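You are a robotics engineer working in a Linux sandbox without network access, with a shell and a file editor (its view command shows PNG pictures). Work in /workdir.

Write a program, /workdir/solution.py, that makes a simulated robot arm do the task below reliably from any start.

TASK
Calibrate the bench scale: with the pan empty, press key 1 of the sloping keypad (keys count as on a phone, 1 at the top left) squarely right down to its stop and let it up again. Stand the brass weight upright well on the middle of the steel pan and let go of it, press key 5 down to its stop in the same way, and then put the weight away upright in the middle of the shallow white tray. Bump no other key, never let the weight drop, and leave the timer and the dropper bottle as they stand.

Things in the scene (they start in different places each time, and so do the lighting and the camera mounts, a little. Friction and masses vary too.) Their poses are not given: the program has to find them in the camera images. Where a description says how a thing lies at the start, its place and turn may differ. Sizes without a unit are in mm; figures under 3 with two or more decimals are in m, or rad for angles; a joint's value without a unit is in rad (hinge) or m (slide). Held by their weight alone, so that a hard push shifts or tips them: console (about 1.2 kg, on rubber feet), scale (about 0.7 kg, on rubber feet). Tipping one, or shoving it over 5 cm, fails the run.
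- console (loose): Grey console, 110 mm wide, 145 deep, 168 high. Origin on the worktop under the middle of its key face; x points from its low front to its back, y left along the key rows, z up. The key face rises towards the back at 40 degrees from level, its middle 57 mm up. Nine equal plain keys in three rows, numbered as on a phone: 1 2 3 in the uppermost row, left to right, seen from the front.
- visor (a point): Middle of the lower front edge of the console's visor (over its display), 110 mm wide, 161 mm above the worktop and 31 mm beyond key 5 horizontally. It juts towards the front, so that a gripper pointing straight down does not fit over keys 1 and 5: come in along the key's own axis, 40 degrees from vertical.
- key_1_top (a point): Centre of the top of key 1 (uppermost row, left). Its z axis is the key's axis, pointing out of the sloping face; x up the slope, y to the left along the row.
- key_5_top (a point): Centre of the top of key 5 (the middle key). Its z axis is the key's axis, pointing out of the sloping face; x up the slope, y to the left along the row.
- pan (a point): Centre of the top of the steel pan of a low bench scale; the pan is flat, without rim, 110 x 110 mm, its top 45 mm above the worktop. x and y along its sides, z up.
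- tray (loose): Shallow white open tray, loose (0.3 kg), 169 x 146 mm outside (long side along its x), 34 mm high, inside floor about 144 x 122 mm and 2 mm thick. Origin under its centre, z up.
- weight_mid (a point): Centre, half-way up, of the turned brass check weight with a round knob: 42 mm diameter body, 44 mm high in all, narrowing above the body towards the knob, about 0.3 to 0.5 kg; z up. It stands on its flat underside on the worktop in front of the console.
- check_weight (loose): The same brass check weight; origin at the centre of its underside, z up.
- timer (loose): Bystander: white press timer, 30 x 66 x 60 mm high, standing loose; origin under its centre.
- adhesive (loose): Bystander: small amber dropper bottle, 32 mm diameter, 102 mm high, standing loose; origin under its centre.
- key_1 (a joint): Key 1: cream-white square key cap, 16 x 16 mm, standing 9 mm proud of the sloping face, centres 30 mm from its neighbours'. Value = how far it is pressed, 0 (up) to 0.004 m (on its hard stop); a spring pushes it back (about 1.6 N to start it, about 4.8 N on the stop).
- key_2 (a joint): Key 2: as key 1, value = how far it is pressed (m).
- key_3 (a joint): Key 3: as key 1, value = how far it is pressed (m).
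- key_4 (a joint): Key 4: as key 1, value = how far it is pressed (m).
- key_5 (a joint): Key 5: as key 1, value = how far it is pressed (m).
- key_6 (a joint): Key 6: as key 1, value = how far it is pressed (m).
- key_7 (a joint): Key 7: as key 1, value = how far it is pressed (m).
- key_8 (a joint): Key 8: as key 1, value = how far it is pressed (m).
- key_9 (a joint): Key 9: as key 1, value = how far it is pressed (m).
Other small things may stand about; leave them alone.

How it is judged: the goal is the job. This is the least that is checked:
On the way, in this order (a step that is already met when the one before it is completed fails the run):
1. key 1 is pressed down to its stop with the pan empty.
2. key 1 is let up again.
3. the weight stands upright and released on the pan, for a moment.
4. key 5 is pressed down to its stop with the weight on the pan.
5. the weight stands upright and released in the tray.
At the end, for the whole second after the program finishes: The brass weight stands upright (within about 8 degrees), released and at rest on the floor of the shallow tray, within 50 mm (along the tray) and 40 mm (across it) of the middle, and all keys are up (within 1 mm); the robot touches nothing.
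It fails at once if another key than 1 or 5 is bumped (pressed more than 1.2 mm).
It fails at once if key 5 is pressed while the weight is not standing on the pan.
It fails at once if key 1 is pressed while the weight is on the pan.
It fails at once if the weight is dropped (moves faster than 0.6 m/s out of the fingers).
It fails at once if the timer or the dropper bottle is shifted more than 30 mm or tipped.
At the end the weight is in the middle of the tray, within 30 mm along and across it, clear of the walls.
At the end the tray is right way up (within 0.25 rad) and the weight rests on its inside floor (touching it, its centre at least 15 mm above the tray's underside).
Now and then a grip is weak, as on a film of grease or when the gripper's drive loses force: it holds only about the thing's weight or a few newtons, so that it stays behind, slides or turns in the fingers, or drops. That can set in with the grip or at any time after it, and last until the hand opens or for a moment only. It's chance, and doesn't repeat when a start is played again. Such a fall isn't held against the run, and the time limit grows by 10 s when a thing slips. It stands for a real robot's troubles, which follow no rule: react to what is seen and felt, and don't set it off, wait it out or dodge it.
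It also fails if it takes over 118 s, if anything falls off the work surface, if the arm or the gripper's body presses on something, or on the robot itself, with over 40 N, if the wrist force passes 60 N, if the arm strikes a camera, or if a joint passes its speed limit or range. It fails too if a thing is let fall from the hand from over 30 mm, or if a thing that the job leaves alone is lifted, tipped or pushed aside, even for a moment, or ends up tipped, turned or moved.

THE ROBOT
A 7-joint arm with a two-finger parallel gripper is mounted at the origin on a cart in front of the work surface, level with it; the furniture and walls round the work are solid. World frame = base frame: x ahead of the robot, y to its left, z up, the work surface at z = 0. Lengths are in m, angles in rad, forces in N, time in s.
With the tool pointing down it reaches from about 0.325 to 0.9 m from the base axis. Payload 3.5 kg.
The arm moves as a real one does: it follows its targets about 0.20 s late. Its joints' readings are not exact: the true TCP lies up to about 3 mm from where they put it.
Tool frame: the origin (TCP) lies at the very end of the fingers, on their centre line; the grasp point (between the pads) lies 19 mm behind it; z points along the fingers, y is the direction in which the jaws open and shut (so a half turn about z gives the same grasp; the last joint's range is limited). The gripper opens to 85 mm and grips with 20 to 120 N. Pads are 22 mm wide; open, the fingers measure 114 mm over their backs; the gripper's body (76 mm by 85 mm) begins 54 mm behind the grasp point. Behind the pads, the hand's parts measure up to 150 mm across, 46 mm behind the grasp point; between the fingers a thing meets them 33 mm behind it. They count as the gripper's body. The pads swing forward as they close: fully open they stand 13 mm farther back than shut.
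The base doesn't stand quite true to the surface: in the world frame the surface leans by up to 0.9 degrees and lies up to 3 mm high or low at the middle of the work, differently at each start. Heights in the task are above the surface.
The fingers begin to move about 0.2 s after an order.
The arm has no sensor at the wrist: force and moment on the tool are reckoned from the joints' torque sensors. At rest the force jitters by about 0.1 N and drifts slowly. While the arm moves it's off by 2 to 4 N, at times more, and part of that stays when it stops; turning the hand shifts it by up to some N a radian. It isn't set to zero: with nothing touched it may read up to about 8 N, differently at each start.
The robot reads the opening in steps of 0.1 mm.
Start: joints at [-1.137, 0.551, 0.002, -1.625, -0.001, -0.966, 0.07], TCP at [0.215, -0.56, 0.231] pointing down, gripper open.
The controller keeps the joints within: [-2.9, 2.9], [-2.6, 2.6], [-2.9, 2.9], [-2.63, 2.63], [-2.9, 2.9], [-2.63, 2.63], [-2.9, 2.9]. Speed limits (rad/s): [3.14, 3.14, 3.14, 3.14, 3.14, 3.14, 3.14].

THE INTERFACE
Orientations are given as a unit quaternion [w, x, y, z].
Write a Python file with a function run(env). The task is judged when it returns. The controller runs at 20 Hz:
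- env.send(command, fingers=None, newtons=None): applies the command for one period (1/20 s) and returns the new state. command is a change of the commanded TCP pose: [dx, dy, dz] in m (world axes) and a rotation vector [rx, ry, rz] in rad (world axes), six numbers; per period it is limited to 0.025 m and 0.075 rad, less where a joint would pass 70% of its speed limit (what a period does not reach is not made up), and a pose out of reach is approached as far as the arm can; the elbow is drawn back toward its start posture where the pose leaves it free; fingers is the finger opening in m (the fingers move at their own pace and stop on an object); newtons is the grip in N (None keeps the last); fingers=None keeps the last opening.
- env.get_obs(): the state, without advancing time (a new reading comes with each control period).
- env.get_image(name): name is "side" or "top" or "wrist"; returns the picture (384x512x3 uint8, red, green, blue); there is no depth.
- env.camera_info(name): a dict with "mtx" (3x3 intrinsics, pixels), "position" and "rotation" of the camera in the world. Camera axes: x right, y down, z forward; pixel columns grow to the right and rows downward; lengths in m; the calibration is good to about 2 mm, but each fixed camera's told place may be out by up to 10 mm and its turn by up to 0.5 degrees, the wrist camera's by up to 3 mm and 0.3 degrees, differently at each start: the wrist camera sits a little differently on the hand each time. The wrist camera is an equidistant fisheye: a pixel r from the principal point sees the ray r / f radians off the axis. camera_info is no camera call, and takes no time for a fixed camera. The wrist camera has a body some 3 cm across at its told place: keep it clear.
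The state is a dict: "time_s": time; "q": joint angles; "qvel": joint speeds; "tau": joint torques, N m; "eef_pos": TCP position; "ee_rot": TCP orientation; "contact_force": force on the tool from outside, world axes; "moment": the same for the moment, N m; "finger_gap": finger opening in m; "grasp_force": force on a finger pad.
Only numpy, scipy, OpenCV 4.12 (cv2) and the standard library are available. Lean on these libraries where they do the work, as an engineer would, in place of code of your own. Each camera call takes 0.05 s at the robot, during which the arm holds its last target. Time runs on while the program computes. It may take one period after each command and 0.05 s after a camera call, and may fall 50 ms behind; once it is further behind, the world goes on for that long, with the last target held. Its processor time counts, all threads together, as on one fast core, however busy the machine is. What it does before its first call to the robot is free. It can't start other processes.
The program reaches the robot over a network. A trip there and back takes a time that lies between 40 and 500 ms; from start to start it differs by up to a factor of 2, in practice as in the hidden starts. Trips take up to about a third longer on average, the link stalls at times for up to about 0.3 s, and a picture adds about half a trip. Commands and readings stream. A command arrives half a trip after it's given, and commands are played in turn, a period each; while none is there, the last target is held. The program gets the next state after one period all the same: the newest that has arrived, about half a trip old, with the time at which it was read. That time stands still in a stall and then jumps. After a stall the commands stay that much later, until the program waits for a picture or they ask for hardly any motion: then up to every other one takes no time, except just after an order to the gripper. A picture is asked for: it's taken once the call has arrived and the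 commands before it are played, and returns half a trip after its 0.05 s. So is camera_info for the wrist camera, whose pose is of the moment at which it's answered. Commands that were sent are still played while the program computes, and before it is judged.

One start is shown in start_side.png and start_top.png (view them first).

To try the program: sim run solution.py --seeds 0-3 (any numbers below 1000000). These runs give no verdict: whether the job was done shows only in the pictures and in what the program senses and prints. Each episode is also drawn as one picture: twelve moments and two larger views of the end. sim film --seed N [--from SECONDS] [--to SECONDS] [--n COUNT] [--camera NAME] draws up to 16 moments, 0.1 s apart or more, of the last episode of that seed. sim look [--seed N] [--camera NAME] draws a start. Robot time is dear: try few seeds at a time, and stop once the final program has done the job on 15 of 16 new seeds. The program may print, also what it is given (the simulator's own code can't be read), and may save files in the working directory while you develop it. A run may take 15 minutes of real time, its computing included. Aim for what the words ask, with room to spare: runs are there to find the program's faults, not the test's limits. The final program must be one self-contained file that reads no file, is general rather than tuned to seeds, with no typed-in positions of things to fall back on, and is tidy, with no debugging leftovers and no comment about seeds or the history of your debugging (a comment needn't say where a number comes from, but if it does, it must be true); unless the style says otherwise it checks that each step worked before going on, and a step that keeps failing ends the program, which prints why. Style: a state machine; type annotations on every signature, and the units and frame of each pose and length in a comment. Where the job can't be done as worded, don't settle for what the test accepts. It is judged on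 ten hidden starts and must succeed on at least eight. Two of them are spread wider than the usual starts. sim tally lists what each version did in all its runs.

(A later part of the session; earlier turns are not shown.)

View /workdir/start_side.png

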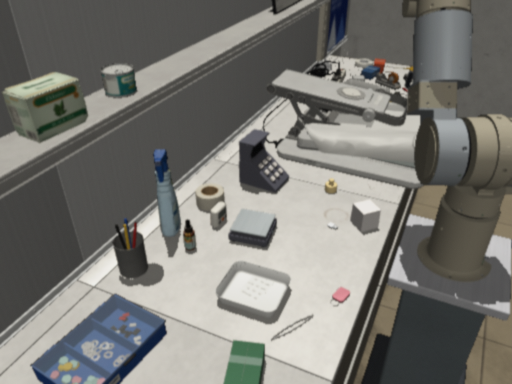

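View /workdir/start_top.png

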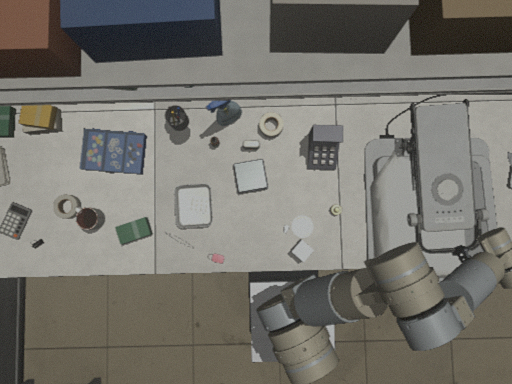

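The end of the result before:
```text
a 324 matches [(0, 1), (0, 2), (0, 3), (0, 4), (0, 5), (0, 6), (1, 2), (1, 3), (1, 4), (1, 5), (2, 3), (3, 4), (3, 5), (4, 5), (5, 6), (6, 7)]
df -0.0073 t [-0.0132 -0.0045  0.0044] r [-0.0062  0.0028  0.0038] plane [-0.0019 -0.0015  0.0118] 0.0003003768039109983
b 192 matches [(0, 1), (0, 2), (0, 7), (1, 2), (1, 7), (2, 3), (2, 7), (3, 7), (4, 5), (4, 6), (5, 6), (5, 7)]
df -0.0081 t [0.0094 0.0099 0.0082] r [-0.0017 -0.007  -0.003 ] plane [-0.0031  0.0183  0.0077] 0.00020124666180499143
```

```bash
cd /workdir; cat > solution.py <<'E'
"""Calibrate the bench scale: key 1, weight on the pan, key 5, weight into the tray.

The top camera gives a rough layout, the wrist camera refines each thing before it is
touched, and every contact is made slowly and confirmed by force.

Units: m, rad, N, s. World frame: robot base, x ahead, y left, z up.
Tool frame: origin at the fingertips, z along the fingers, y across the jaws, x to the camera.
Keypad frame: top of key 5, x up the slope, y left along the row, z out of the face.
Pan and tray frames: on the worktop under their centres, z up.
"""
from __future__ import annotations

import math
from collections import Counter, deque
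from dataclasses import dataclass
from enum import Enum, auto
from typing import Any, Callable

import cv2
import numpy as np
from scipy.optimize import least_squares
from scipy.spatial.transform import Rotation

Array = np.ndarray
UP = np.array([0.0, 0.0, 1.0])

# ---------------------------------------------------------------- the things
KEY_SLOPE = math.radians(40.0)  # rad, key face from level
KEY_PITCH = 0.030  # m, between key centres
KEY_WIDTH = 0.016  # m
KEY_PROUD = 0.009  # m, key top above the face
KEY_TRAVEL = 0.004  # m, down to the stop
KEY_5_HEIGHT = 0.057 + KEY_PROUD * math.cos(KEY_SLOPE)  # m above the worktop
# Tops of keys 1 to 9 (m, keypad frame).
KEY_TOPS = KEY_PITCH * np.array([[up, left, 0.0] for up in (1, 0, -1) for left in (1, 0, -1)])
CONSOLE_HALF_WIDTH = 0.055  # m
# The console as three steps: front and back (m, level distance beyond key 5) and height (m).
CONSOLE_STEPS = ((-0.055, -0.015, 0.055), (-0.015, 0.030, 0.100), (0.030, 0.100, 0.168))
PAN_HALF = 0.055  # m, half of the pan's side
PAN_HEIGHT = 0.045  # m above the worktop
TRAY_HALF = (0.0845, 0.073)  # m, half the outside length and width
TRAY_FLOOR_HALF = (0.070, 0.059)  # m, half the length and width of the floor's flat part
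TRAY_HEIGHT = 0.034  # m, rim above the worktop
TRAY_FLOOR = 0.002  # m above the worktop
WEIGHT_RADIUS = 0.021  # m
WEIGHT_BODY = 0.025  # m, height of the cylindrical body
WEIGHT_HEIGHT = 0.044  # m
# Body, neck and knob: radius, and bottom and top above the weight's underside (m).
WEIGHT_DISCS = ((WEIGHT_RADIUS, 0.0, WEIGHT_BODY), (0.007, WEIGHT_BODY, 0.035), (0.0095, 0.035, WEIGHT_HEIGHT))
# An outline: half length, half width and height (m, the thing's own frame), and
# whether its inside is always the brighter side.
Outline = tuple[float, float, float, bool]
PAN_OUTLINES = ((PAN_HALF, PAN_HALF, PAN_HEIGHT, False),)
TRAY_OUTLINES = ((*TRAY_HALF, TRAY_HEIGHT, False), (*TRAY_FLOOR_HALF, TRAY_FLOOR, True))
# The part of the worktop that is searched: centre and half sizes (m, world frame).
SEARCH_CENTRE = np.array([0.55, 0.13, 0.0])
SEARCH_HALF = np.array([0.25, 0.47])
# Down at the worktop the hand prefers to keep out of the clutter beyond these lines.
CLUTTER_BEHIND = 0.72  # m, world x
CLUTTER_RIGHT = -0.29  # m, world y

# ----------------------------------------------------------------- the robot
PERIOD = 0.05  # s
FINGERS_DOWN = Rotation.from_euler("x", math.pi)
SHOULDER = np.array([0.0, 0.0, 0.344])  # m, world frame
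WRIST = np.array([0.0, 0.0, -0.338])  # m, tool frame
WRIST_NEAREST = 0.32  # m from the shoulder; any nearer and the elbow is close to its limit
PAD_WIDTH = 0.022  # m
PAD_RUBBER = 0.002  # m, apparent thickness of the pads' black facing
PAD_RETREAT = 0.013  # m behind the tool origin when wide open
WIDE_GAP = 0.085  # m, finger opening
WORK_GAP = 0.064  # m, finger opening round the weight
# Extreme points of the fingers, the linkage, the body and the camera (m, tool frame).
HAND_POINTS = np.array(
    [[i * x, j * y, z] for i in (-1, 0, 1) for j in (-1, 1)
     for x, y, z in ((0.011, 0.040, -0.005), (0.014, 0.047, -0.020), (0.020, 0.075, -0.060),
                     (0.038, 0.043, -0.070), (0.045, 0.045, -0.140), (0.050, 0.050, -0.220))]
    + [[0.074 + x, -0.024 + y, -0.125] for x, y in ((0.02, 0), (0, 0.02), (0, -0.02))])

# ------------------------------------------------------------------ the plan
TRAVEL_SPEED = 0.30  # m/s
CARRY_SPEED = 0.18  # m/s
NEAR_SPEED = 0.09  # m/s, close to things
FEEL_SPEED = 0.008  # m/s, towards a contact
TURN_RATE = 0.9  # rad/s about the vertical; tilting is at two thirds of it
OVERVIEW_HEIGHT = 0.36  # m, world z of the tool; clears everything on the bench
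TRAVEL_HEIGHT = 0.19  # m, world z of the tool; clears the console
LOOK_HEIGHT = 0.07  # m, tool above the weight's middle for a close picture
CARRY_HEIGHT = 0.078  # m, world z of the weight's underside; clears the scale and the tray
LANE_SETBACK = 0.11  # m in front of key 5, world x; sideways travel stays this side of it
KEY_LOOK = 0.08  # m from key 5, along its axis
KEY_STANDOFF = 0.007  # m from the key's top, along its axis
KEY_FORCE = 9.0  # N, well above the 4.8 N of the spring on its stop
GRIP_FORCE = 30.0  # N
SEAT_FORCE = 7.0  # N, more than the weight's own: it stands on its support
PLACE_TOLERANCE = 0.015  # m from the middle of the pan or tray
UPRIGHT = math.radians(15.0)  # rad; a smaller lean cannot last on a flat support
MAX_HAND_TILT = math.radians(40.0)  # rad from vertical, when righting a toppled weight
MAX_FAILURES = 4  # of one step


class StepFailed(Exception):
    """A step did not have its effect; resume names the state to go on from."""

    def __init__(self, why: str, resume: State | None = None) -> None:
        super().__init__(why)
        self.resume = resume


# ------------------------------------------------------------------ geometry
@dataclass(frozen=True)
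class Pose:
    """A frame in the world frame: position in m, and orientation."""

    position: Array
    rotation: Rotation

    def point(self, local: Any) -> Array:
        """World position (m) of points given in this frame (m)."""
        return self.position + np.asarray(local) @ self.rotation.as_matrix().T

    def local(self, world: Array) -> Array:
        """Position in this frame (m) of world points (m)."""
        return (world - self.position) @ self.rotation.as_matrix()

    def axis(self, index: int) -> Array:
        """One of the frame's unit axes, in the world frame."""
        return self.rotation.as_matrix()[:, index]

    def shifted(self, offset: Array) -> Pose:
        """The same frame moved by an offset (m, world axes)."""
        return Pose(self.position + offset, self.rotation)

    def at_height(self, height: float) -> Pose:
        """The same frame moved to world z = height (m)."""
        return self.shifted((height - self.position[2]) * UP)

    def yaw(self) -> float:
        """Heading of the x axis (rad, about world z)."""
        return math.atan2(self.axis(0)[1], self.axis(0)[0])


@dataclass(frozen=True)
class Weight:
    """The weight's centre half-way up (m) and its unit axis towards the knob, in one frame."""

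    middle: Array
    axis: Array

    def lean(self) -> float:
        """Angle (rad) between the axis and the frame's z."""
        return math.acos(np.clip(self.axis[2], -1.0, 1.0))

    def body_centre(self) -> Array:
        """Centre of the cylindrical body (m)."""
        return self.middle - (WEIGHT_HEIGHT - WEIGHT_BODY) / 2 * self.axis

    def bottom(self) -> float:
        """z of the body's lowest point (m)."""
        return self.body_centre()[2] - WEIGHT_BODY / 2 * abs(self.axis[2]) - WEIGHT_RADIUS * math.sin(self.lean())

    def to_tool(self, tool: Pose) -> Weight:
        """From the world frame into the tool frame."""
        return Weight(tool.local(self.middle), tool.rotation.inv().apply(self.axis))

    def to_world(self, tool: Pose) -> Weight:
        """From the tool frame into the world frame."""
        return Weight(tool.point(self.middle), tool.rotation.apply(self.axis))


def sloped(yaw: float, slope: float = 0.0) -> Rotation:
    """A frame whose x axis heads along yaw and rises by slope (rad, world frame)."""
    return Rotation.from_euler("ZY", [yaw, -slope])


def hand(position: Array, yaw: float = 0.0, tilt: float = 0.0) -> Pose:
    """Tool pose at position (m, world frame), fingers tilted from straight down towards yaw (rad)."""
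    return Pose(position, sloped(yaw, tilt) * FINGERS_DOWN)


def level_distance(points: Array, other: Array) -> Array:
    """Distance (m) in the world x-y plane."""
    return np.linalg.norm((points - other)[..., :2], axis=-1)


def level_grid(centre: Array, half_x: float, half_y: float, step: float) -> Array:
    """Level grid of world points (m) round centre; x runs along the rows."""
    xs, ys = (np.arange(-int(half / step), int(half / step) + 1) * step for half in (half_x, half_y))
    return centre + np.stack(np.meshgrid(xs, ys, [0.0]), axis=-1)[:, :, 0]


def in_search_area(points: Array) -> Array:
    """Whether world points (m) lie over the searched part of the worktop."""
    return np.all(np.abs(points - SEARCH_CENTRE)[..., :2] < SEARCH_HALF, axis=-1)


# -------------------------------------------------------------------- vision
class View:
    """A picture with the camera's intrinsics and its pose in the world frame."""

    def __init__(self, image: Array, mtx: Array, camera: Pose, fisheye: bool) -> None:
        self.rgb = image.astype(np.float32)
        self.log_grey = np.log(self.rgb.mean(axis=2) + 5.0)
        self.focal = float(mtx[0][0])  # pixels
        self.centre = np.array([mtx[0][2], mtx[1][2]])  # pixels
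        self.camera = camera
        self.fisheye = fisheye

    def project(self, points: Array) -> Array:
        """Pixels of world points (m)."""
        local = self.camera.local(points)
        radius = np.maximum(np.hypot(local[..., 0], local[..., 1]), 1e-9)
        gain = np.arctan2(radius, local[..., 2]) / radius if self.fisheye else 1.0 / local[..., 2]
        return self.centre + self.focal * local[..., :2] * gain[..., None]

    def rays(self, pixels: Array) -> Array:
        """Unit rays (world frame) through pixels."""
        flat = (pixels - self.centre) / self.focal
        radius = np.maximum(np.linalg.norm(flat, axis=-1, keepdims=True), 1e-9)
        angle = radius if self.fisheye else np.arctan(radius)
        local = np.concatenate([flat / radius * np.sin(angle), np.cos(angle)], axis=-1)
        return local @ self.camera.rotation.as_matrix().T

    def on_level(self, pixels: Array, height: float) -> Array:
        """World points (m) seen at pixels, taken to lie at world z = height (m)."""
        rays = self.rays(pixels)
        return self.camera.position + rays * (height - self.camera.position[2]) / rays[..., 2:]

    def sample(self, channel: Array, points: Array) -> Array:
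        """Values of a picture channel at a two-dimensional array of world points (m)."""
        pixels = self.project(points).astype(np.float32)
        return cv2.remap(channel, pixels, None, cv2.INTER_LINEAR, borderMode=cv2.BORDER_REPLICATE)

    def brassiness(self) -> Array:
        """How much yellower than the prevailing tint each pixel is; shadows cancel out."""
        red, green, blue = np.moveaxis(np.log(self.rgb + 3.0), 2, 0)
        lit = self.log_grey >= np.percentile(self.log_grey, 60)
        yellow, redness = 0.5 * (red + green) - blue, red - green
        yellow, redness = yellow - np.median(yellow[lit]), redness - np.median(redness[lit])
        off_hue = np.maximum(np.abs(redness) - 0.4 * np.abs(yellow) - 0.08, 0.0)
        return np.where(self.rgb.max(axis=2) > 30, yellow - 2.0 * off_hue, 0.0).astype(np.float32)


Edges = tuple[Array, Array, Array]  # points (m), tangents, and directions to the darker side


def fit_edges(view: View, edges_of: Callable[[Pose], Edges], pose_of: Callable[[Array], Pose],
              values: Array, reaches: tuple[float, ...]) -> tuple[float, Pose]:
    """Fit a model's edges, given in its own frame, to the brightness steps of a picture.

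    Each round looks reach pixels to either side. Returns the share of the edge points
    that agree with the fit, and the model's pose in the world frame.
    """
    share = 0.0
    for reach in reaches:
        pose = pose_of(values)
        points, tangents, darker = edges_of(pose)
        pixels = view.project(pose.point(points))
        normals = (view.project(pose.point(points + 0.001 * tangents)) - pixels)[:, ::-1] * [1, -1]
        side = np.sum((view.project(pose.point(points + 0.001 * darker)) - pixels) * normals, axis=1)
        normals *= (np.sign(side) / np.linalg.norm(normals, axis=1))[:, None]
        offsets = np.arange(-reach, reach + 0.1, 0.2)
        lines = (pixels[:, None] + offsets[:, None] * normals[:, None]).astype(np.float32)
        profiles = cv2.remap(np.sqrt(view.rgb[..., 1]), lines, None, cv2.INTER_LINEAR)
        fall = -cv2.GaussianBlur(np.gradient(profiles, axis=1), (11, 1), 0)
        found = pixels + offsets[fall.argmax(axis=1), None] * normals

        def misses(trial: Array) -> Array:
            return np.sum((view.project(pose_of(trial).point(points)) - found) * normals, axis=1)

        fit = least_squares(misses, values, loss="cauchy", f_scale=0.7, x_scale="jac")
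        values, share = fit.x, float(np.mean(np.abs(fit.fun) < 1.5))
    return share, pose_of(values)


def fit_pads(view: View, tool: Pose, gap: float) -> Array | None:
    """How far (m, tool frame) the wide-open pads appear from where they are; gap is in m."""
    x, y, z = np.eye(3)
    rows = []
    for side in (-1, 1):
        tip = side * gap / 2 * y - PAD_RETREAT * z
        corner = tip + PAD_WIDTH / 2 * x + side * PAD_RUBBER * y
        rows += [(tip + along * x, x, -z) for along in np.linspace(-0.006, 0.008, 12)]
        rows += [(corner - back * z, z, -x) for back in np.linspace(0.004, 0.024, 12)]
    points, tangents, darker = (np.array(column) for column in zip(*rows))
    starts = np.stack(np.meshgrid(*[np.linspace(-0.006, 0.006, 13)] * 3), axis=-1).reshape(-1, 1, 3)
    inside, outside = (view.sample(view.log_grey, tool.point(starts + points + offset * darker))
                       for offset in (0.0015, -0.0015))
    start = starts[np.minimum(outside - inside, 0.7).mean(axis=1).argmax(), 0]
    share, seen = fit_edges(view, lambda _: (points, tangents, darker),
                            lambda shift: Pose(tool.point(shift), tool.rotation), start, (3.0, 2.0))
    # Only the direction to the fingertips is well measured, so the range stays as told.
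    shift, sight = tool.local(seen.position), tool.local(view.camera.position)
    shift = shift - sight * shift[2] / sight[2]
    return shift if share > 0.8 and np.linalg.norm(shift) < 0.008 else None


def find_keypad(view: View) -> Pose | None:
    """Rough keypad frame: the place and heading at which nine bright spots stand out."""
    spots = cv2.GaussianBlur(view.log_grey, (0, 0), 0.8) - cv2.GaussianBlur(view.log_grey, (0, 0), 2.5)
    rows, columns = np.nonzero((spots == cv2.dilate(spots, np.ones((3, 3)))) & (spots > 0.05))
    centres = view.on_level(np.column_stack([columns, rows]).astype(float), KEY_5_HEIGHT)
    centres = centres[in_search_area(centres)]
    if len(centres) == 0:
        return None
    best_score, best = 0.08, None
    for yaw in np.radians(np.arange(-70, 71, 2)):
        rotation = sloped(yaw, KEY_SLOPE)
        values = np.sort(view.sample(spots, centres[:, None] + rotation.apply(KEY_TOPS)), axis=1)
        scores = values[:, :5].mean(axis=1)
        if scores.max() > best_score:
            best_score, best = scores.max(), Pose(centres[scores.argmax()], rotation)
    return best


def fit_keypad(view: View, guess: Pose) -> Pose | None:
    """Keypad frame from a close wrist picture: match the pattern, then fit the keys' outlines."""
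    step = 0.001  # m per cell of the rectified key face
    grid = level_grid(np.zeros(3), 0.09, 0.09, step)  # m, keypad frame
    face = view.sample(view.log_grey, guess.point(grid - KEY_PROUD / 3 * UP))
    caps = np.clip(cv2.blur(face, (13, 13)) - cv2.blur(face, (27, 27)), -0.3, 0.3)
    spacing = round(KEY_PITCH / step)
    nine = [np.roll(caps, (i * spacing, j * spacing), (0, 1)) for i in (-1, 0, 1) for j in (-1, 0, 1)]
    score = np.mean(nine, axis=0) + np.min(nine, axis=0)
    inner = (slice(45, -45), slice(45, -45))
    centre = guess.point(grid[inner].reshape(-1, 3)[score[inner].argmax()])

    def outlines(keypad: Pose) -> Edges:
        outward = np.tile(np.repeat([[1.0, 0, 0], [0, 1, 0], [-1, 0, 0], [0, -1, 0]], 3, axis=0), (9, 1))
        tangents = np.cross(UP, outward)
        points = (np.repeat(KEY_TOPS, 12, axis=0) + KEY_WIDTH / 2 * outward
                  + np.tile([-0.004, 0.0, 0.004], 36)[:, None] * tangents)
        flank_in_view = np.sum((keypad.local(view.camera.position) - points) * outward, axis=1) > 0
        points[:, 2] = np.where(flank_in_view, -KEY_PROUD, -0.0015)
        return points, tangents, outward

    share, keypad = fit_edges(view, outlines, lambda v: Pose(v[:3], sloped(v[3], KEY_SLOPE)),
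                              np.append(centre, guess.yaw()), (8.0, 5.0, 3.0))
    return keypad if share > 0.65 and abs(keypad.position[2] - KEY_5_HEIGHT) < 0.015 else None


def find_rectangle(view: View, outlines: tuple[Outline, ...], centre: Array, reach: float, yaws: Array,
                   step: float, allowed: Callable[[Array], Array]) -> Pose | None:
    """Frame of the rectangular thing whose outlines match the picture best.

    It is sought within reach (m) of centre (m, world frame), where allowed says so,
    at the headings yaws (rad) and with a resolution of step (m).
    """
    extent = reach + math.hypot(*outlines[0][:2])
    grid = level_grid(centre, extent, extent, step)
    half = len(grid) // 2
    levels = [view.sample(view.log_grey, grid + outline[2] * UP) for outline in outlines]
    permitted = (allowed(grid) & (level_distance(grid, centre) <= reach)).astype(np.uint8)
    best_score, best = 0.18, None
    for yaw in yaws:
        turn = cv2.getRotationMatrix2D((half, half), math.degrees(yaw), 1.0)
        sides = []
        for level, (half_x, half_y, _, bright_inside) in zip(levels, outlines):
            turned = cv2.warpAffine(level, turn, level.shape, borderMode=cv2.BORDER_REPLICATE)
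            for axis, distance, length in ((1, half_x, half_y), (0, half_y, half_x)):
                span = 2 * int(0.75 * length / step) + 1
                slope = cv2.Sobel(turned, cv2.CV_32F, axis, 1 - axis, scale=0.25)
                slope = cv2.blur(slope / (np.abs(slope) + 25.0 * step), (1, span) if axis else (span, 1))
                for sign in (1, -1):
                    side = np.roll(slope, sign * round(distance / step), axis)
                    sides.append(sign * side if bright_inside else np.abs(side))
        score = 0.5 * (sum(sides) / len(sides) + np.minimum.reduce(sides))
        score *= cv2.warpAffine(permitted, turn, permitted.shape, flags=cv2.INTER_NEAREST)
        _, top, _, (column, row) = cv2.minMaxLoc(score)
        if top > best_score:
            best_score, best = top, Pose(centre + sloped(yaw).apply(grid[row, column] - centre), sloped(yaw))
    return best


def find_weight(view: View, allowed: Callable[[Array], Array]) -> Array | None:
    """Rough middle of the weight (m, world frame): the best round brass-coloured spot."""
    step = 0.003  # m per cell of the rectified worktop
    grid = level_grid(SEARCH_CENTRE + WEIGHT_HEIGHT / 2 * UP, *(SEARCH_HALF + 0.03), step)
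    grey = view.sample(view.log_grey, grid)
    brass = np.clip(view.sample(view.brassiness(), grid), -0.2, 0.6)
    brass *= np.clip(2.0 * (grey - np.median(grey) + 1.0), 0.0, 1.0)
    cells = np.mgrid[-12:13, -12:13] * step
    radius, sector = np.hypot(*cells), np.floor(np.arctan2(*cells) / (math.pi / 3)) % 6
    contrasts = []
    for index in range(6):
        disc = (sector == index) & (radius < 0.9 * WEIGHT_RADIUS)
        ring = (sector == index) & (radius > 1.25 * WEIGHT_RADIUS) & (radius < 1.7 * WEIGHT_RADIUS)
        contrasts.append(cv2.filter2D(brass, -1, disc / disc.sum() - ring / ring.sum()))
    score = 0.5 * (np.mean(contrasts, axis=0) + np.min(contrasts, axis=0)) * allowed(grid)
    _, top, _, (column, row) = cv2.minMaxLoc(score)
    return grid[row, column] if top > 0.04 else None


def weight_outline(view: View, near: Array, reach: float) -> Array | None:
    """Pixels round the weight-sized brass patch within reach (m) of near (m, world frame)."""
    brass = cv2.GaussianBlur(view.brassiness(), (0, 0), 0.7)
    scale = view.focal / np.linalg.norm(near - view.camera.position)  # pixels per m
    centre, radius = view.project(near), WEIGHT_RADIUS * scale
    region = np.zeros(brass.shape, np.uint8)
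    cv2.circle(region, (int(centre[0]), int(centre[1])), int(reach * scale + 1.5 * radius), 1, -1)
    level = float(np.max(cv2.blur(brass, (int(radius), int(radius))) * region))
    mask = ((brass > max(0.55 * level, 0.08)) * region).astype(np.uint8)
    mask = cv2.morphologyEx(mask, cv2.MORPH_OPEN, np.ones((3, 3), np.uint8))
    contours, _ = cv2.findContours(mask, cv2.RETR_EXTERNAL, cv2.CHAIN_APPROX_NONE)
    patches = [c[:, 0].astype(float) for c in contours if 0.45 < cv2.contourArea(c) / (math.pi * radius ** 2) < 3.0]
    if not patches:
        return None
    patch = min(patches, key=lambda pixels: np.linalg.norm(pixels.mean(axis=0) - centre))
    patch = patch[np.linspace(0, len(patch), 60, endpoint=False).astype(int)]
    outward = patch - patch.mean(axis=0)
    return patch + 0.5 * outward / np.linalg.norm(outward, axis=1, keepdims=True)


def silhouette_misses(eye: Array, rays: Array, weight: Weight) -> Array:
    """By how much (m) rays from eye (m, world frame) pass the weight; negative if through it."""
    depths = (rays @ (weight.middle - eye))[:, None] + np.linspace(-0.032, 0.032, 44)
    points = eye - weight.middle + depths[..., None] * rays[:, None]
    along = points @ weight.axis
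    radial = np.sqrt(np.maximum(np.sum(points ** 2, axis=-1) - along ** 2, 0.0))
    rounding = 0.001  # m, radius of the edges
    distances = []
    for radius, bottom, top in WEIGHT_DISCS:
        out = radial - radius + rounding
        over = np.abs(along + (WEIGHT_HEIGHT - bottom - top) / 2) - (top - bottom) / 2 + rounding
        distances.append(np.hypot(np.maximum(out, 0), np.maximum(over, 0)) + np.minimum(np.maximum(out, over), 0))
    return np.min(distances, axis=(0, 2)) - rounding


def fit_weight(view: View, outline: Array, guess: Weight, swivel: list[Array]) -> tuple[float, Weight]:
    """Fit the weight (world frame) to its outline; it may turn about the swivel axes.

    Returns the share of the outline that agrees with the fit, and the weight.
    """
    rays, axes = view.rays(outline), np.reshape(swivel, (-1, 3))

    def weight_of(values: Array) -> Weight:
        return Weight(values[:3], Rotation.from_rotvec(values[3:] @ axes).apply(guess.axis))

    def misses(values: Array) -> Array:
        return 1000.0 * silhouette_misses(view.camera.position, rays, weight_of(values))

    values = np.append(view.on_level(outline.mean(axis=0), guess.middle[2]), np.zeros(len(axes)))
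    units = np.append(np.full(3, 0.01), np.full(len(axes), 0.3))
    for tolerance in (2.0, 0.5):  # mm
        values = least_squares(misses, values, loss="cauchy", f_scale=tolerance, x_scale=units,
                               ftol=1e-3, max_nfev=25).x
    return float(np.mean(np.abs(misses(values)) < 0.9)), weight_of(values)


def see_weight(view: View, near: Array, reach: float) -> Weight | None:
    """The weight (world frame), standing or toppled, within reach (m) of near (m, world frame)."""
    outline = weight_outline(view, near, reach)
    if outline is None:
        return None
    standing_share, standing = fit_weight(view, outline, Weight(near, UP), [])
    if standing_share > 0.85:
        return standing
    frames = [Pose(near, sloped(yaw, 0.3)) for yaw in np.radians(np.arange(0, 360, 60))]
    share, toppled = max((fit_weight(view, outline, Weight(near, frame.axis(0)), [frame.axis(1), UP])
                          for frame in frames), key=lambda fit: fit[0])
    if share > max(0.7, standing_share + 0.15) and toppled.lean() > UPRIGHT:
        return toppled
    return standing if standing_share > 0.6 else None


# ----------------------------------------------------------------------- arm
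class Arm:
    """Smooth motion, gripping, feeling and looking, over a delayed link."""

    def __init__(self, env: Any) -> None:
        self.env = env
        self.state = env.get_obs()
        self.recent = deque([self.state], maxlen=40)
        self.target = self.pose()  # the commanded tool pose, world frame
        info = env.camera_info("wrist")
        camera = self.pose_of(info["position"], info["rotation"])
        self.mtx = info["mtx"]
        self.mount_position = self.target.local(camera.position)  # m, tool frame
        self.mount_rotation = self.target.rotation.inv() * camera.rotation
        self.mount_corrected = False

    @staticmethod
    def pose_of(position: Any, quaternion: Any) -> Pose:
        """Pose from a position (m, world frame) and a [w, x, y, z] quaternion."""
        return Pose(np.array(position, float), Rotation.from_quat(quaternion, scalar_first=True))

    def pose(self) -> Pose:
        """The tool pose as last read (world frame)."""
        return self.pose_of(self.state["eef_pos"], self.state["ee_rot"])

    def force(self) -> Array:
        """Force on the tool (N, world axes); only its changes mean anything."""
        return np.mean([state["contact_force"] for state in list(self.recent)[-2:]], axis=0)

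    def gap(self) -> float:
        """Finger opening (m)."""
        return float(self.state["finger_gap"])

    def step(self, pose: Pose, fingers: float | None = None, newtons: float | None = None) -> None:
        """Command a tool pose (world frame), and optionally the fingers (m, N), for one period."""
        turn = (pose.rotation * self.target.rotation.inv()).as_rotvec()
        self.state = self.env.send(np.append(pose.position - self.target.position, turn), fingers, newtons)
        self.target = pose
        self.recent.append(self.state)

    def hold(self, seconds: float) -> None:
        """Keep the commanded pose."""
        for _ in range(round(seconds / PERIOD)):
            self.step(self.target)

    def steady(self, name: str, tolerance: float) -> bool:
        """Whether a reading has stayed within tolerance (m) for 0.15 s of the robot's time."""
        for state in reversed(self.recent):
            if np.linalg.norm(np.subtract(state[name], self.state[name])) > tolerance:
                return False
            if self.state["time_s"] - state["time_s"] >= 0.15:
                return True
        return False

    def move(self, waypoints: list[Pose], speed: float, stop: Callable[[], bool] | None = None) -> bool:
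        """Follow waypoints (world frame) at speed (m/s), corners rounded; False if stopped."""
        knots = np.array([np.append(pose.position, (pose.rotation * FINGERS_DOWN.inv()).as_euler("ZYX"))
                          for pose in [self.target, *waypoints]])
        legs = np.diff(knots, axis=0)
        durations = np.maximum(np.linalg.norm(legs[:, :3], axis=1) / speed,
                               np.linalg.norm(legs[:, 3:] * [1.0, 1.5, 1.5], axis=1) / TURN_RATE)
        times = np.append(0.0, np.cumsum(durations + 1e-6))
        window = np.hanning(11)[1:-1]
        clock = np.arange(2 - len(window), math.ceil(times[-1] / PERIOD) + len(window)) * PERIOD
        path = np.column_stack([np.convolve(np.interp(clock, times, column), window / window.sum(), "valid")
                                for column in knots.T])
        for row in path:
            self.step(Pose(row[:3], Rotation.from_euler("ZYX", row[3:]) * FINGERS_DOWN))
            if stop is not None and stop():
                return False
        return True

    def settle(self, stop: Callable[[], bool] | None = None) -> bool:
        """Wait until the tool rests at its target, making up any shortfall; False if stopped."""
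        for _ in range(3):
            began = self.state["time_s"]
            while self.state["time_s"] < began + 3.0:
                self.step(self.target)
                if stop is not None and stop():
                    return False
                if self.steady("eef_pos", 0.0004):
                    pose = self.pose()
                    if (np.linalg.norm(pose.position - self.target.position) < 0.001
                            and (pose.rotation * self.target.rotation.inv()).magnitude() < 0.006):
                        return True
                    if self.state["time_s"] > began + 1.3:
                        break
            goal, self.target = self.target, self.pose()
            if not self.move([goal], NEAR_SPEED, stop):
                return False
        raise StepFailed("the arm does not reach its target")

    def order_fingers(self, gap: float) -> None:
        """Start the fingers towards an opening (m)."""
        self.step(self.target, gap, GRIP_FORCE)

    def open_fingers(self, gap: float) -> None:
        """Open the fingers to gap (m) and wait for them."""
        self.order_fingers(gap)
        began = self.state["time_s"]
        while self.gap() < gap - 0.004:
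            if self.state["time_s"] > began + 3.0:
                raise StepFailed("the fingers do not open")
            self.step(self.target)

    def close_fingers(self) -> None:
        """Close the fingers and wait until they have come to rest."""
        opening, began = self.gap(), self.state["time_s"]
        self.order_fingers(0.0)
        while self.state["time_s"] < began + 2.5:
            self.step(self.target)
            if self.gap() < opening - 0.003 and self.steady("finger_gap", 0.0004):
                break

    def feel(self, direction: Array, reach: float, firm: float,
             leash: Callable[[float, float], float]) -> float | None:
        """Advance from rest along a unit direction (world frame) until resisted by firm (N).

        Readings come late, so the command never goes farther than leash(travel, load)
        allows (m, N to m); that bounds the force. Returns the travel (m) at which it was
        resisted, or None if it was not within reach (m).
        """
        start, origin, zero = self.target, self.pose().position, self.force()
        ordered = 0.0  # m along direction
        for _ in range(round(14.0 / PERIOD)):
            travel = float((self.pose().position - origin) @ direction)
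            load = float((zero - self.force()) @ direction)
            if load > firm:
                return travel
            if travel > reach:
                break
            ordered = max(ordered, min(ordered + FEEL_SPEED * PERIOD, leash(travel, load)))
            self.step(start.shifted(ordered * direction))
        return None

    def top_view(self) -> View:
        """A picture from the top camera."""
        info = self.env.camera_info("top")
        return View(self.env.get_image("top"), info["mtx"], self.pose_of(info["position"], info["rotation"]), False)

    def wrist_view(self) -> View:
        """A wrist picture taken at rest; the first with open fingers corrects the camera's mount."""
        self.settle()
        image, tool = self.env.get_image("wrist"), self.pose()

        def view() -> View:
            camera = Pose(tool.point(self.mount_position), tool.rotation * self.mount_rotation)
            return View(image, self.mtx, camera, True)

        if not self.mount_corrected and self.gap() > WIDE_GAP - 0.001:
            shift = fit_pads(view(), tool, self.gap())
            if shift is not None:
                self.mount_position = self.mount_position - shift
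                self.mount_corrected = True
        return view()


# ----------------------------------------------------------------------- job
class State(Enum):
    """The steps of the job."""

    SURVEY = auto()
    INSPECT = auto()
    PRESS_KEY = auto()
    LOCATE_WEIGHT = auto()
    SEARCH_WEIGHT = auto()
    GRASP = auto()
    LIFT = auto()
    CARRY = auto()
    SET_DOWN = auto()
    DONE = auto()


class Job:
    """The state machine: each state's method checks its own effect and names the next state."""

    keypad: Pose  # world frame
    pan: Pose  # world frame
    tray: Pose  # world frame
    weight: Weight  # world frame, where it was last seen or left
    held: Weight  # tool frame, while it is in the fingers
    held_gap: float  # m, finger opening on it
    support: float  # m, world z of what it is about to be set down on

    def __init__(self, env: Any) -> None:
        self.arm = Arm(env)
        self.keys_to_press = [1, 5]
        self.steps = {
            State.SURVEY: self.survey, State.INSPECT: self.inspect, State.PRESS_KEY: self.press_key,
            State.LOCATE_WEIGHT: self.locate_weight, State.SEARCH_WEIGHT: self.search_weight,
            State.GRASP: self.grasp, State.LIFT: self.lift, State.CARRY: self.carry,
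            State.SET_DOWN: self.set_down}

    def run(self) -> None:
        """Step through the states until the job is done or one of them keeps failing."""
        state, failures, grasps = State.SURVEY, Counter(), 0
        while state is not State.DONE:
            grasps += state is State.GRASP
            if grasps > 2 * MAX_FAILURES:
                print("Giving up: the weight does not stay where it is put.")
                return
            try:
                state = self.steps[state]()
            except StepFailed as failure:
                failures[state] += 1
                print(f"{self.arm.state['time_s']:.1f} s, {state.name}: {failure}.")
                if failures[state] >= MAX_FAILURES:
                    print(f"Giving up: {state.name} failed {MAX_FAILURES} times.")
                    return
                state = failure.resume or state
        print(f"{self.arm.state['time_s']:.1f} s: keys 1 and 5 pressed, and the weight stands in the tray.")

    # ---- planning
    def lane(self) -> float:
        """World x (m) up to which sideways travel is clear of the console and the bystanders."""
        return min(self.keypad.position[0] - LANE_SETBACK, SEARCH_CENTRE[0] - 0.04)

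    def route(self, goal: Pose, height: float) -> list[Pose]:
        """Waypoints to goal by way of the lane, crossing at world z = height (m)."""
        ends = [self.arm.target.at_height(height), goal.at_height(height)]
        if level_distance(ends[0].position, ends[1].position) < 0.08:
            return [*ends, goal]
        in_lane = [end.shifted(np.array([min(0.0, self.lane() - end.position[0]), 0.0, 0.0])) for end in ends]
        return [ends[0], *in_lane, ends[1], goal]

    def travel(self, goal: Pose) -> None:
        """Take the empty hand to goal (world frame), above a weight standing on the pan."""
        height = max(goal.position[2], PAN_HEIGHT + WEIGHT_HEIGHT + 0.04)
        if level_distance(self.arm.target.position, goal.position) < 0.03:
            height = goal.position[2]
        self.arm.move(self.route(goal, max(height, self.arm.target.position[2])), TRAVEL_SPEED)

    def obstacles(self) -> list[tuple[Pose, list[float], list[float]]]:
        """Boxes that the hand keeps clear of: a frame and two opposite corners in it (m)."""
        world = Pose(np.zeros(3), sloped(0.0))
        console = Pose(self.keypad.position - KEY_5_HEIGHT * UP, sloped(self.keypad.yaw()))
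        (outer_x, outer_y), (inner_x, inner_y) = TRAY_HALF, TRAY_FLOOR_HALF
        boxes = [(console, [front, -CONSOLE_HALF_WIDTH, 0], [back, CONSOLE_HALF_WIDTH, top])
                 for front, back, top in CONSOLE_STEPS]
        for tray in (self.tray, Pose(self.tray.position, sloped(self.tray.yaw() + math.pi))):
            boxes += [(tray, [inner_x, -outer_y, 0], [outer_x, outer_y, TRAY_HEIGHT]),
                      (tray, [-outer_x, inner_y, 0], [outer_x, outer_y, TRAY_HEIGHT])]
        return boxes + [(self.pan, [-PAN_HALF, -PAN_HALF, 0], [PAN_HALF, PAN_HALF, PAN_HEIGHT]),
                        (world, [CLUTTER_BEHIND, -2, 0], [2, 2, 0.3]), (world, [-2, -2, 0], [2, CLUTTER_RIGHT, 0.2])]

    def roomiest(self, poses: list[Pose]) -> Pose:
        """Of some tool poses (world frame), the one with most room and least turning."""
        margin = 0.025  # m of clearance that is enough
        points = np.array([pose.point(HAND_POINTS) for pose in poses])
        cost = np.array([2e-5 * pose.yaw() ** 2 for pose in poses])
        for frame, low, high in self.obstacles():
            local = frame.local(points)
            beyond = np.maximum(low - local, local - high)
            distance = np.linalg.norm(np.maximum(beyond, 0.0), axis=-1) + np.minimum(beyond.max(axis=-1), 0.0)
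            cost += np.maximum(margin - distance.min(axis=1), 0.0) ** 2
        wrists = np.array([np.linalg.norm(pose.point(WRIST) - SHOULDER) for pose in poses])
        return poses[int(np.argmin(cost + np.maximum(WRIST_NEAREST - wrists, 0.0) ** 2))]

    def grasp_pose(self, weight: Weight) -> Pose:
        """Tool pose (world frame) with the pads on the body of the weight (world frame)."""
        if weight.lean() < UPRIGHT:
            angles = [(yaw, 0.0) for yaw in np.radians(np.arange(-100, 101, 10))]
        else:
            angles = []
            for sign in (1.0, -1.0):
                yaw = math.atan2(sign * weight.axis[1], sign * weight.axis[0])
                tilts = np.linspace(max(weight.lean() - 1.2, 0.0), min(weight.lean(), MAX_HAND_TILT), 3)
                angles += [(yaw, -sign * tilt) for tilt in tilts if abs(yaw) < 2.0]
        depth = 0.0075 + 0.005 * math.sin(weight.lean())  # m, from the body's centre to the tool origin
        poses = [hand(weight.body_centre(), yaw, tilt) for yaw, tilt in angles]
        return self.roomiest([pose.shifted(depth * pose.axis(2)) for pose in poses])

    def standing_pose(self, spot: Array) -> Pose:
        """Tool pose (world frame) that stands the held weight on spot (m, world frame)."""
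        tilt = math.atan2(-self.held.axis[0], -self.held.axis[2])
        tilt = float(np.clip(tilt, -MAX_HAND_TILT, MAX_HAND_TILT)) if abs(tilt) > UPRIGHT else 0.0
        poses = []
        for yaw in np.radians(np.arange(-100, 101, 10)):
            pose = hand(spot, yaw, tilt)
            weight = self.held.to_world(pose)
            poses.append(pose.shifted(spot - np.append(weight.body_centre()[:2], weight.bottom())))
        return self.roomiest(poses)

    def destination(self) -> Array:
        """Middle of the pan, or after the last key of the tray's floor (m, world frame)."""
        return self.pan.point(PAN_HEIGHT * UP) if self.keys_to_press else self.tray.point(TRAY_FLOOR * UP)

    # ---- watching the weight in the fingers
    def grip_changed(self) -> bool:
        """Whether the fingers have closed further since the weight was last checked."""
        return self.arm.gap() < self.held_gap - 0.004

    def check_held(self) -> float:
        """Look at the weight in the fingers; returns how far (m) it has moved in them."""
        noticed = self.held.to_world(self.arm.pose())
        view, tool = self.arm.wrist_view(), self.arm.pose()
        self.held_gap = self.arm.gap()
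        expected = self.held.to_world(tool)
        if self.held_gap > 0.010:
            outline = weight_outline(view, expected.middle, 0.02)
            share, seen = (0.0, expected) if outline is None else fit_weight(view, outline, expected, [tool.axis(1)])
            if share > 0.5 and abs(seen.to_tool(tool).middle[1]) < 0.006:
                self.held = seen.to_tool(tool)
                return float(np.linalg.norm(seen.middle - expected.middle))
            if abs(self.held_gap - 2 * WEIGHT_RADIUS) < 0.004:
                return 0.0
        self.weight = Weight(np.append(noticed.middle[:2], WEIGHT_HEIGHT / 2), UP)
        self.arm.open_fingers(WORK_GAP)
        raise StepFailed("the weight has slipped out of the fingers", State.LOCATE_WEIGHT)

    # ---- states
    def survey(self) -> State:
        """Find everything roughly in the top picture."""
        view = self.arm.top_view()
        keypad = find_keypad(view)
        if keypad is None:
            raise StepFailed("the keypad is not to be seen")
        console = keypad.position + sloped(keypad.yaw()).apply([0.025, 0.0, 0.0])  # m, its middle

        def free(points: Array) -> Array:
            return in_search_area(points) & (level_distance(points, console) > 0.10)

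        search = SEARCH_CENTRE, float(np.hypot(*SEARCH_HALF))
        tray = find_rectangle(view, TRAY_OUTLINES, *search, np.radians(np.arange(-90, 90, 4)), 0.003, free)
        if tray is None:
            raise StepFailed("the tray is not to be seen")
        pan = find_rectangle(view, PAN_OUTLINES, *search, np.radians(np.arange(-44, 45, 4)), 0.003,
                             lambda points: free(points) & (level_distance(points, tray.position) > 0.11))
        if pan is None:
            raise StepFailed("the scale is not to be seen")
        before = keypad.position * [1.0, 1.0, 0.0] + [-0.14, 0.0, WEIGHT_HEIGHT / 2]  # m, before the console
        middle = find_weight(view, lambda points: (points[..., 0] < keypad.position[0])
                             & (level_distance(points, before) < 0.24) & (points[..., 1] > CLUTTER_RIGHT))
        self.keypad, self.tray, self.pan = keypad, tray, pan
        self.weight = Weight(before if middle is None else middle, UP)
        raised = self.arm.target.at_height(OVERVIEW_HEIGHT)
        self.arm.move([raised, hand(before).at_height(OVERVIEW_HEIGHT)], TRAVEL_SPEED)
        return State.INSPECT

    def inspect(self) -> State:
        """Refine the pan and the tray from close wrist pictures."""
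        def refined(rough: Pose, outlines: tuple[Outline, ...], name: str) -> Pose:
            for setback, height in ((0.05, 0.22), (0.10, 0.26), (0.0, 0.32)):  # m
                position = np.array([max(rough.position[0] - setback, 0.36), rough.position[1] - 0.02, height])
                self.arm.move([hand(position)], TRAVEL_SPEED)
                yaws = rough.yaw() + np.radians(np.arange(-6, 6.1, 1.5))
                pose = find_rectangle(self.arm.wrist_view(), outlines, rough.position, 0.035, yaws, 0.0015,
                                      lambda points: np.isfinite(points[..., 0]))
                if pose is not None:
                    return pose
            raise StepFailed(f"the {name} is not where the top picture showed it")

        self.pan = refined(self.pan, PAN_OUTLINES, "pan")
        self.tray = refined(self.tray, TRAY_OUTLINES, "tray")
        return State.PRESS_KEY

    def press_key(self) -> State:
        """Press the next key along its axis, down to its stop, and let it up."""
        arm, number = self.arm, self.keys_to_press[0]

        def facing(local: Array) -> Pose:
            return hand(self.keypad.point(local), self.keypad.yaw(), KEY_SLOPE)

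        before = hand(self.keypad.point(0.16 * UP), self.keypad.yaw()).at_height(TRAVEL_HEIGHT)
        arm.order_fingers(WIDE_GAP)
        arm.move([*self.route(before, max(TRAVEL_HEIGHT, arm.target.position[2]))[:-2], before,
                  facing(KEY_LOOK * UP)], TRAVEL_SPEED)
        try:
            keypad = fit_keypad(arm.wrist_view(), self.keypad)
            if keypad is None:
                raise StepFailed("the keys are not recognised")
            if number == 1:  # the top camera's error is the same for the keypad and the weight
                error = (keypad.position - self.keypad.position) * [1.0, 1.0, 0.0]
                self.weight = Weight(self.weight.middle + error, UP)
            self.keypad, top = keypad, KEY_TOPS[number - 1]
            arm.order_fingers(0.0)
            arm.move([facing(top + 0.05 * UP), facing(top + KEY_STANDOFF * UP)], NEAR_SPEED)
            arm.settle()
            try:
                self.push_key(number)
            finally:
                loaded = arm.force()
                arm.move([facing(top + 0.05 * UP)], NEAR_SPEED)
        finally:
            arm.move([before], TRAVEL_SPEED)
        if keypad.local(arm.pose().position)[2] < KEY_STANDOFF or (loaded - arm.force()) @ keypad.axis(2) < 0.0:
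            arm.settle()
        self.keys_to_press.pop(0)
        return State.LOCATE_WEIGHT

    def push_key(self, number: int) -> None:
        """From the standoff, push briskly through the key's travel and creep on to its stop."""
        brisk, creep = KEY_TRAVEL - 0.0005, 0.001  # m that the command may lead the fingertips
        touch = KEY_STANDOFF  # m of travel at which the key's top is expected, or was felt

        def leash(travel: float, load: float) -> float:
            nonlocal touch
            touch = min(touch, travel) if load > 1.5 else KEY_STANDOFF
            return max(travel + creep, min(travel, touch) + brisk)

        if self.arm.gap() > 0.002:
            raise StepFailed("the fingers are not shut")
        travel = self.arm.feel(-self.keypad.axis(2), KEY_STANDOFF + KEY_PROUD, KEY_FORCE, leash)
        if travel is None or travel < KEY_STANDOFF - 0.002:
            raise StepFailed(f"the stop of key {number} was not felt where it should be")
        self.arm.hold(0.3)

    def locate_weight(self) -> State:
        """Look at the weight from close by, and decide what comes next."""
        rough = self.weight.middle
        if np.all(np.abs(self.pan.local(rough)[:2]) < PAN_HALF):
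            rough = np.append(rough[:2], PAN_HEIGHT + WEIGHT_HEIGHT / 2)
        yaw = self.grasp_pose(Weight(rough, UP)).yaw()
        self.arm.order_fingers(WORK_GAP)
        self.travel(hand(rough + sloped(yaw).apply([-0.015, 0.0, LOOK_HEIGHT]), yaw))
        weight = see_weight(self.arm.wrist_view(), rough, 0.06)
        if weight is None:
            raise StepFailed("the weight is not where it was expected", State.SEARCH_WEIGHT)
        self.weight, goal = weight, self.destination()
        if (weight.lean() < UPRIGHT and level_distance(weight.middle, goal) < PLACE_TOLERANCE
                and abs(weight.bottom() - goal[2]) < 0.02):
            return State.PRESS_KEY if self.keys_to_press else State.DONE
        return State.GRASP

    def search_weight(self) -> State:
        """Look for the weight from high above where it was expected."""
        position = np.array([np.clip(self.weight.middle[0] - 0.04, 0.40, self.lane()), self.weight.middle[1], 0.0])
        position[1] = max(position[1], self.keypad.position[1] - 0.05)
        self.travel(hand(position).at_height(OVERVIEW_HEIGHT))
        view = self.arm.wrist_view()
        middle = find_weight(view, lambda points: (np.abs(view.project(points) - view.centre)
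                                                   < view.centre - 20).all(axis=-1) & (points[..., 0] < CLUTTER_BEHIND))
        if middle is None:
            raise StepFailed("the weight is not to be seen")
        self.weight = Weight(middle, UP)
        return State.LOCATE_WEIGHT

    def grasp(self) -> State:
        """Lower the open fingers round the weight's body and close them."""
        arm, pose = self.arm, self.grasp_pose(self.weight)
        above = pose.shifted(-0.055 * pose.axis(2))
        zero = arm.force()

        def blocked() -> bool:
            return bool(np.linalg.norm(arm.force() - zero) > 15.0)

        arm.move([above], NEAR_SPEED)
        if not (arm.move([pose], NEAR_SPEED, blocked) and arm.settle(blocked)):
            arm.move([above], NEAR_SPEED)
            raise StepFailed("the fingers met something on the way down", State.LOCATE_WEIGHT)
        arm.close_fingers()
        if abs(arm.gap() - 2 * WEIGHT_RADIUS) > 0.004:
            gap = arm.gap()
            arm.open_fingers(WORK_GAP)
            arm.move([above], NEAR_SPEED)
            raise StepFailed(f"the fingers closed to {gap * 1000:.0f} mm, not on the body", State.LOCATE_WEIGHT)
        held = self.weight.to_tool(arm.pose())
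        self.held, self.held_gap = Weight(held.middle * [1.0, 0.0, 1.0], held.axis), arm.gap()
        return State.LIFT

    def lift(self) -> State:
        """Raise the weight and see that it came along; if it slid, put it back for a new grip."""
        arm, origin = self.arm, self.weight
        height = max(CARRY_HEIGHT, origin.bottom() + 0.03)  # m, world z of its underside
        arm.move([arm.target.shifted((height - origin.bottom()) * UP)], NEAR_SPEED, self.grip_changed)
        slide = self.check_held()
        if slide > 0.007 and origin.lean() < UPRIGHT:
            print(f"{arm.state['time_s']:.1f} s, LIFT: the weight slid {slide * 1000:.0f} mm; putting it back.")
            self.support = origin.bottom()
            return State.SET_DOWN
        return State.CARRY

    def carry(self) -> State:
        """Take the weight to just above its destination; a toppled one is stood on the pan first."""
        arm = self.arm
        toppled = -self.held.axis[2] < math.cos(2 * UPRIGHT)
        spot = self.pan.point(PAN_HEIGHT * UP) if toppled else self.destination()
        pose = self.standing_pose(spot)
        height = pose.position[2] + CARRY_HEIGHT - spot[2]  # m, world z of the tool
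        arrived = arm.move(self.route(pose.shifted(0.03 * UP), height), CARRY_SPEED, self.grip_changed)
        self.check_held()
        if not arrived:
            raise StepFailed("the weight slid, but is still in the fingers")
        self.support = spot[2]
        return State.SET_DOWN

    def set_down(self) -> State:
        """Lower the weight until its support is felt, let go and rise clear of it."""
        arm = self.arm
        standoff = 0.011  # m, more than the support's height can be out by
        clearance = self.held.to_world(arm.target).bottom() - self.support
        if clearance > standoff:
            arm.move([arm.target.shifted((standoff - clearance) * UP)], NEAR_SPEED, self.grip_changed)
        arm.settle()
        if arm.feel(-UP, 2.5 * standoff, SEAT_FORCE, lambda travel, _: travel + 0.0022) is None:
            raise StepFailed("nothing was felt under the weight", State.CARRY)
        seated = arm.pose()
        arm.step(seated)
        self.weight = Weight(self.held.to_world(seated).middle, UP)
        arm.open_fingers(WORK_GAP)
        arm.move([seated.shifted(-0.055 * seated.axis(2))], NEAR_SPEED)
        return State.LOCATE_WEIGHT


def run(env: Any) -> None:
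    """Do the job."""
    Job(env).run()
E
cat > wrap.py <<'E'

# ---- development wrapper
import pickle, os
np.set_printoptions(precision=4, suppress=True, linewidth=170)
_run = run
LOG = dict(states=[], views=[], calls=[])
FAULT = None
def _fmt(r):
    if isinstance(r, Pose): return f'P{(r.position*1e3).round(1)} yaw {math.degrees(r.yaw()):.1f}'
    if isinstance(r, Weight): return f'W{(r.middle*1e3).round(1)} ax{r.axis.round(2)}'
    if isinstance(r, tuple): return ' '.join(_fmt(x) for x in r)
    if isinstance(r, float): return f'{r:.4f}'
    return str(r)
def _spy(name):
    f = globals()[name]
    def g(*a):
        r = f(*a); print('      ', name, _fmt(r))
        LOG['calls'].append((name, len(LOG['views'])-1, [x for x in a[1:] if isinstance(x,(np.ndarray,float))], _fmt(r))); return r
    globals()[name] = g
for _n in 'fit_pads find_keypad fit_keypad fit_edges find_rectangle find_weight fit_weight'.split(): _spy(_n)
class _Env:
    def __init__(s, env): s.e = env; s.job = None; s.state = ''; s.n = Counter()
    def __getattr__(s, n): return getattr(s.e, n)
    def send(s, c, f=None, n=None):
        s.n[s.state] += 1
        if FAULT: f, n = FAULT(s, f, n)
        o = s.e.send(c, f, n); LOG['states'].append((s.state, dict(o), s.job.arm.target.position + c[:3])); return o
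def run(env):
    e = _Env(env); job = Job(e); e.job = job; arm = job.arm
    tag = '%d' % abs(int(env.camera_info('top')['position'][0] * 1e6)); print('tag', tag)
    for nm in ('wrist_view', 'top_view'):
        def v(f=getattr(arm, nm)):
            r = f(); LOG['views'].append(dict(im=r.rgb.astype('u1'), f=r.focal, c=r.centre, p=r.camera.position, r=r.camera.rotation.as_quat(), fish=r.fisheye, st=e.state, o=dict(arm.state))); return r
        setattr(arm, nm, v)
    def feel(d, *a, f=arm.feel):
        t = arm.state['time_s']; z = arm.force(); i = len(LOG['states']); e.state += '*'; r = f(d, *a); e.state = e.state[:-1]
        print(f'       feel travel {_fmt(r)} in {arm.state["time_s"]-t:.1f}s at', arm.pose().position.round(4), 'q', arm.state['q'].round(2)); LOG.setdefault('feels', []).append((i, len(LOG['states']), d, z)); return r
    arm.feel = feel
    for st, f in list(job.steps.items()):
        def g(st=st, f=f):
            e.state = st.name; e.n[e.state] = 0; e.n['#' + st.name] += 1
            print(f'{arm.state["time_s"]:.1f} {st.name} gap {arm.gap()*1e3:.1f} gf {arm.state["grasp_force"]:.1f} yaw {math.degrees(arm.target.yaw()):.0f}', _fmt(job.held) if st.name in ('LIFT','CARRY','SET_DOWN') else '')
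            if 'HOOK' in globals(): HOOK(job, st, e)
            return f()
        job.steps[st] = g
    try: job.run()
    finally:
        for i, j, d, z in LOG.get('feels', []):
            print('   peak %.1f' % max((z - s[1]['contact_force']) @ d for s in LOG['states'][i:j + 20]), end='')
        print(); pickle.dump(LOG, open(f'd/run_{tag}.pk', 'wb'))
E
cat > sheet.py <<'E'
import pickle,sys,cv2,numpy as np
L=pickle.load(open(f'd/run_{sys.argv[1]}.pk','rb'));ims=[]
for i,v in enumerate(L['views']):
    im=np.ascontiguousarray(v['im'][...,::-1]);cv2.putText(im,f"{i} {v['st']} {v['o']['time_s']:.1f}",(5,18),0,.6,(0,255,255),2);ims.append(im)
while len(ims)%4:ims.append(ims[0]*0)
cv2.imwrite('t.png',np.vstack([np.hstack(ims[i:i+4]) for i in range(0,len(ims),4)]))
E
cat solution.py wrap.py > dev.py; sim run dev.py --seeds 4
```

```text
seed 4: ran (72.2 s, 0.47 s of it while the program computed)
  peaks (forces smoothed over 0.04 s; joint_speed as a share of its limit): {'wrist_N': 26.9, 'joint_speed': 0.36}
  printed:
    tag 380849
    0.0 SURVEY gap 85.4 gf 0.0 yaw -69 
           find_keypad P[625.9 -78.1  63.9] yaw -18.0
           find_rectangle P[444.1 106.7   0. ] yaw -2.0
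           find_rectangle P[502.3 307.8   0. ] yaw -4.0
           find_weight [ 0.538 -0.014  0.022]
    3.6 INSPECT gap 85.4 gf 0.0 yaw 0 
           fit_edges 0.9792 P[452.1 286.7 219.1] yaw 0.0
           fit_pads [0.0005 0.0006 0.    ]
           find_rectangle P[514.4 308.1   0. ] yaw -5.5
           find_rectangle P[459.  104.3   0. ] yaw -3.5
    10.3 PRESS_KEY gap 85.4 gf 0.0 yaw 0 
           fit_edges 0.9167 P[640.7 -80.7  65. ] yaw -17.2
           fit_keypad P[640.7 -80.7  65. ] yaw -17.2
           feel travel 0.0087 in 1.9s at [ 0.6721 -0.0593  0.0833] q [ 0.26  0.85 -0.24 -2.02  0.32  0.37  0.13]
    21.1 LOCATE_WEIGHT gap 0.0 gf 0.0 yaw -18 
           fit_weight 1.0000 W[548.3 -16.8  21.8] ax[0. 0. 1.]
    23.1 GRASP gap 64.0 gf 0.0 yaw -30 
    27.0 LIFT gap 40.8 gf 31.9 yaw -40 W[ -0.2  -0.  -16.8] ax[ 0. -0. -1.]
           fit_weight 0.9833 W[548.4 -17.5 101. ] ax[ 0.03 -0.02  1.  ]
    29.1 CARRY gap 40.8 gf 31.4 yaw -40 W[  0.3   0.4 -17.9] ax[ 0.03 -0.   -1.  ]
           fit_weight 1.0000 W[514.5 307.5  97.9] ax[0.04 0.   1.  ]
    32.5 SET_DOWN gap 40.8 gf 31.4 yaw 0 W[  0.3   0.5 -18. ] ax[ 0.03 -0.   -1.  ]
           feel travel 0.0108 in 3.3s at [0.5146 0.3084 0.05  ] q [ 0.61  0.8  -0.   -1.74  0.   -0.6   0.61]
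    39.3 LOCATE_WEIGHT gap 64.0 gf 0.0 yaw 0 
           fit_weight 1.0000 W[514.6 308.1  64.5] ax[0. 0. 1.]
    40.6 PRESS_KEY gap 64.0 gf 0.0 yaw 0 
           fit_edges 0.9167 P[641.2 -81.   65.2] yaw -17.5
           fit_keypad P[641.2 -81.   65.2] yaw -17.5
           feel travel 0.0078 in 2.2s at [ 0.6415 -0.0814  0.0643] q [ 0.17  0.85 -0.16 -2.12  0.29  0.49  0.11]
    52.4 LOCATE_WEIGHT gap 0.0 gf 0.0 yaw -17 
           fit_weight 1.0000 W[514.6 308.5  65.2] ax[0. 0. 1.]
    55.4 GRASP gap 64.0 gf 0.0 yaw 0 
    59.0 LIFT gap 40.8 gf 31.5 yaw 0 W[ -0.1   0.  -16.8] ax[ 0. -0. -1.]
           fit_weight 1.0000 W[515.5 307.8 102.1] ax[0.05 0.   1.  ]
    60.4 CARRY gap 40.8 gf 30.8 yaw 0 W[  1.3   0.3 -19.7] ax[ 0.04 -0.   -1.  ]
           fit_weight 1.0000 W[459.3 104.2  54.1] ax[0.02 0.03 1.  ]
    63.4 SET_DOWN gap 40.8 gf 30.8 yaw 60 W[  0.7   0.5 -18.7] ax[ 0.03 -0.   -1.  ]
           feel travel 0.0114 in 2.4s at [0.4581 0.1035 0.0059] q [ 0.33  0.78 -0.03 -2.09  0.08 -0.27 -0.81]
    69.0 LOCATE_WEIGHT gap 64.0 gf 0.0 yaw 60 
           fit_weight 1.0000 W[459.1 102.7  22.3] ax[0. 0. 1.]
    70.4 s: keys 1 and 5 pressed, and the weight stands in the tray.
       peak 14.3   peak 14.5   peak 14.7   peak 31.4
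seed 4 drawn, picture: /workdir/pics/film_4_4.png
1 run
```

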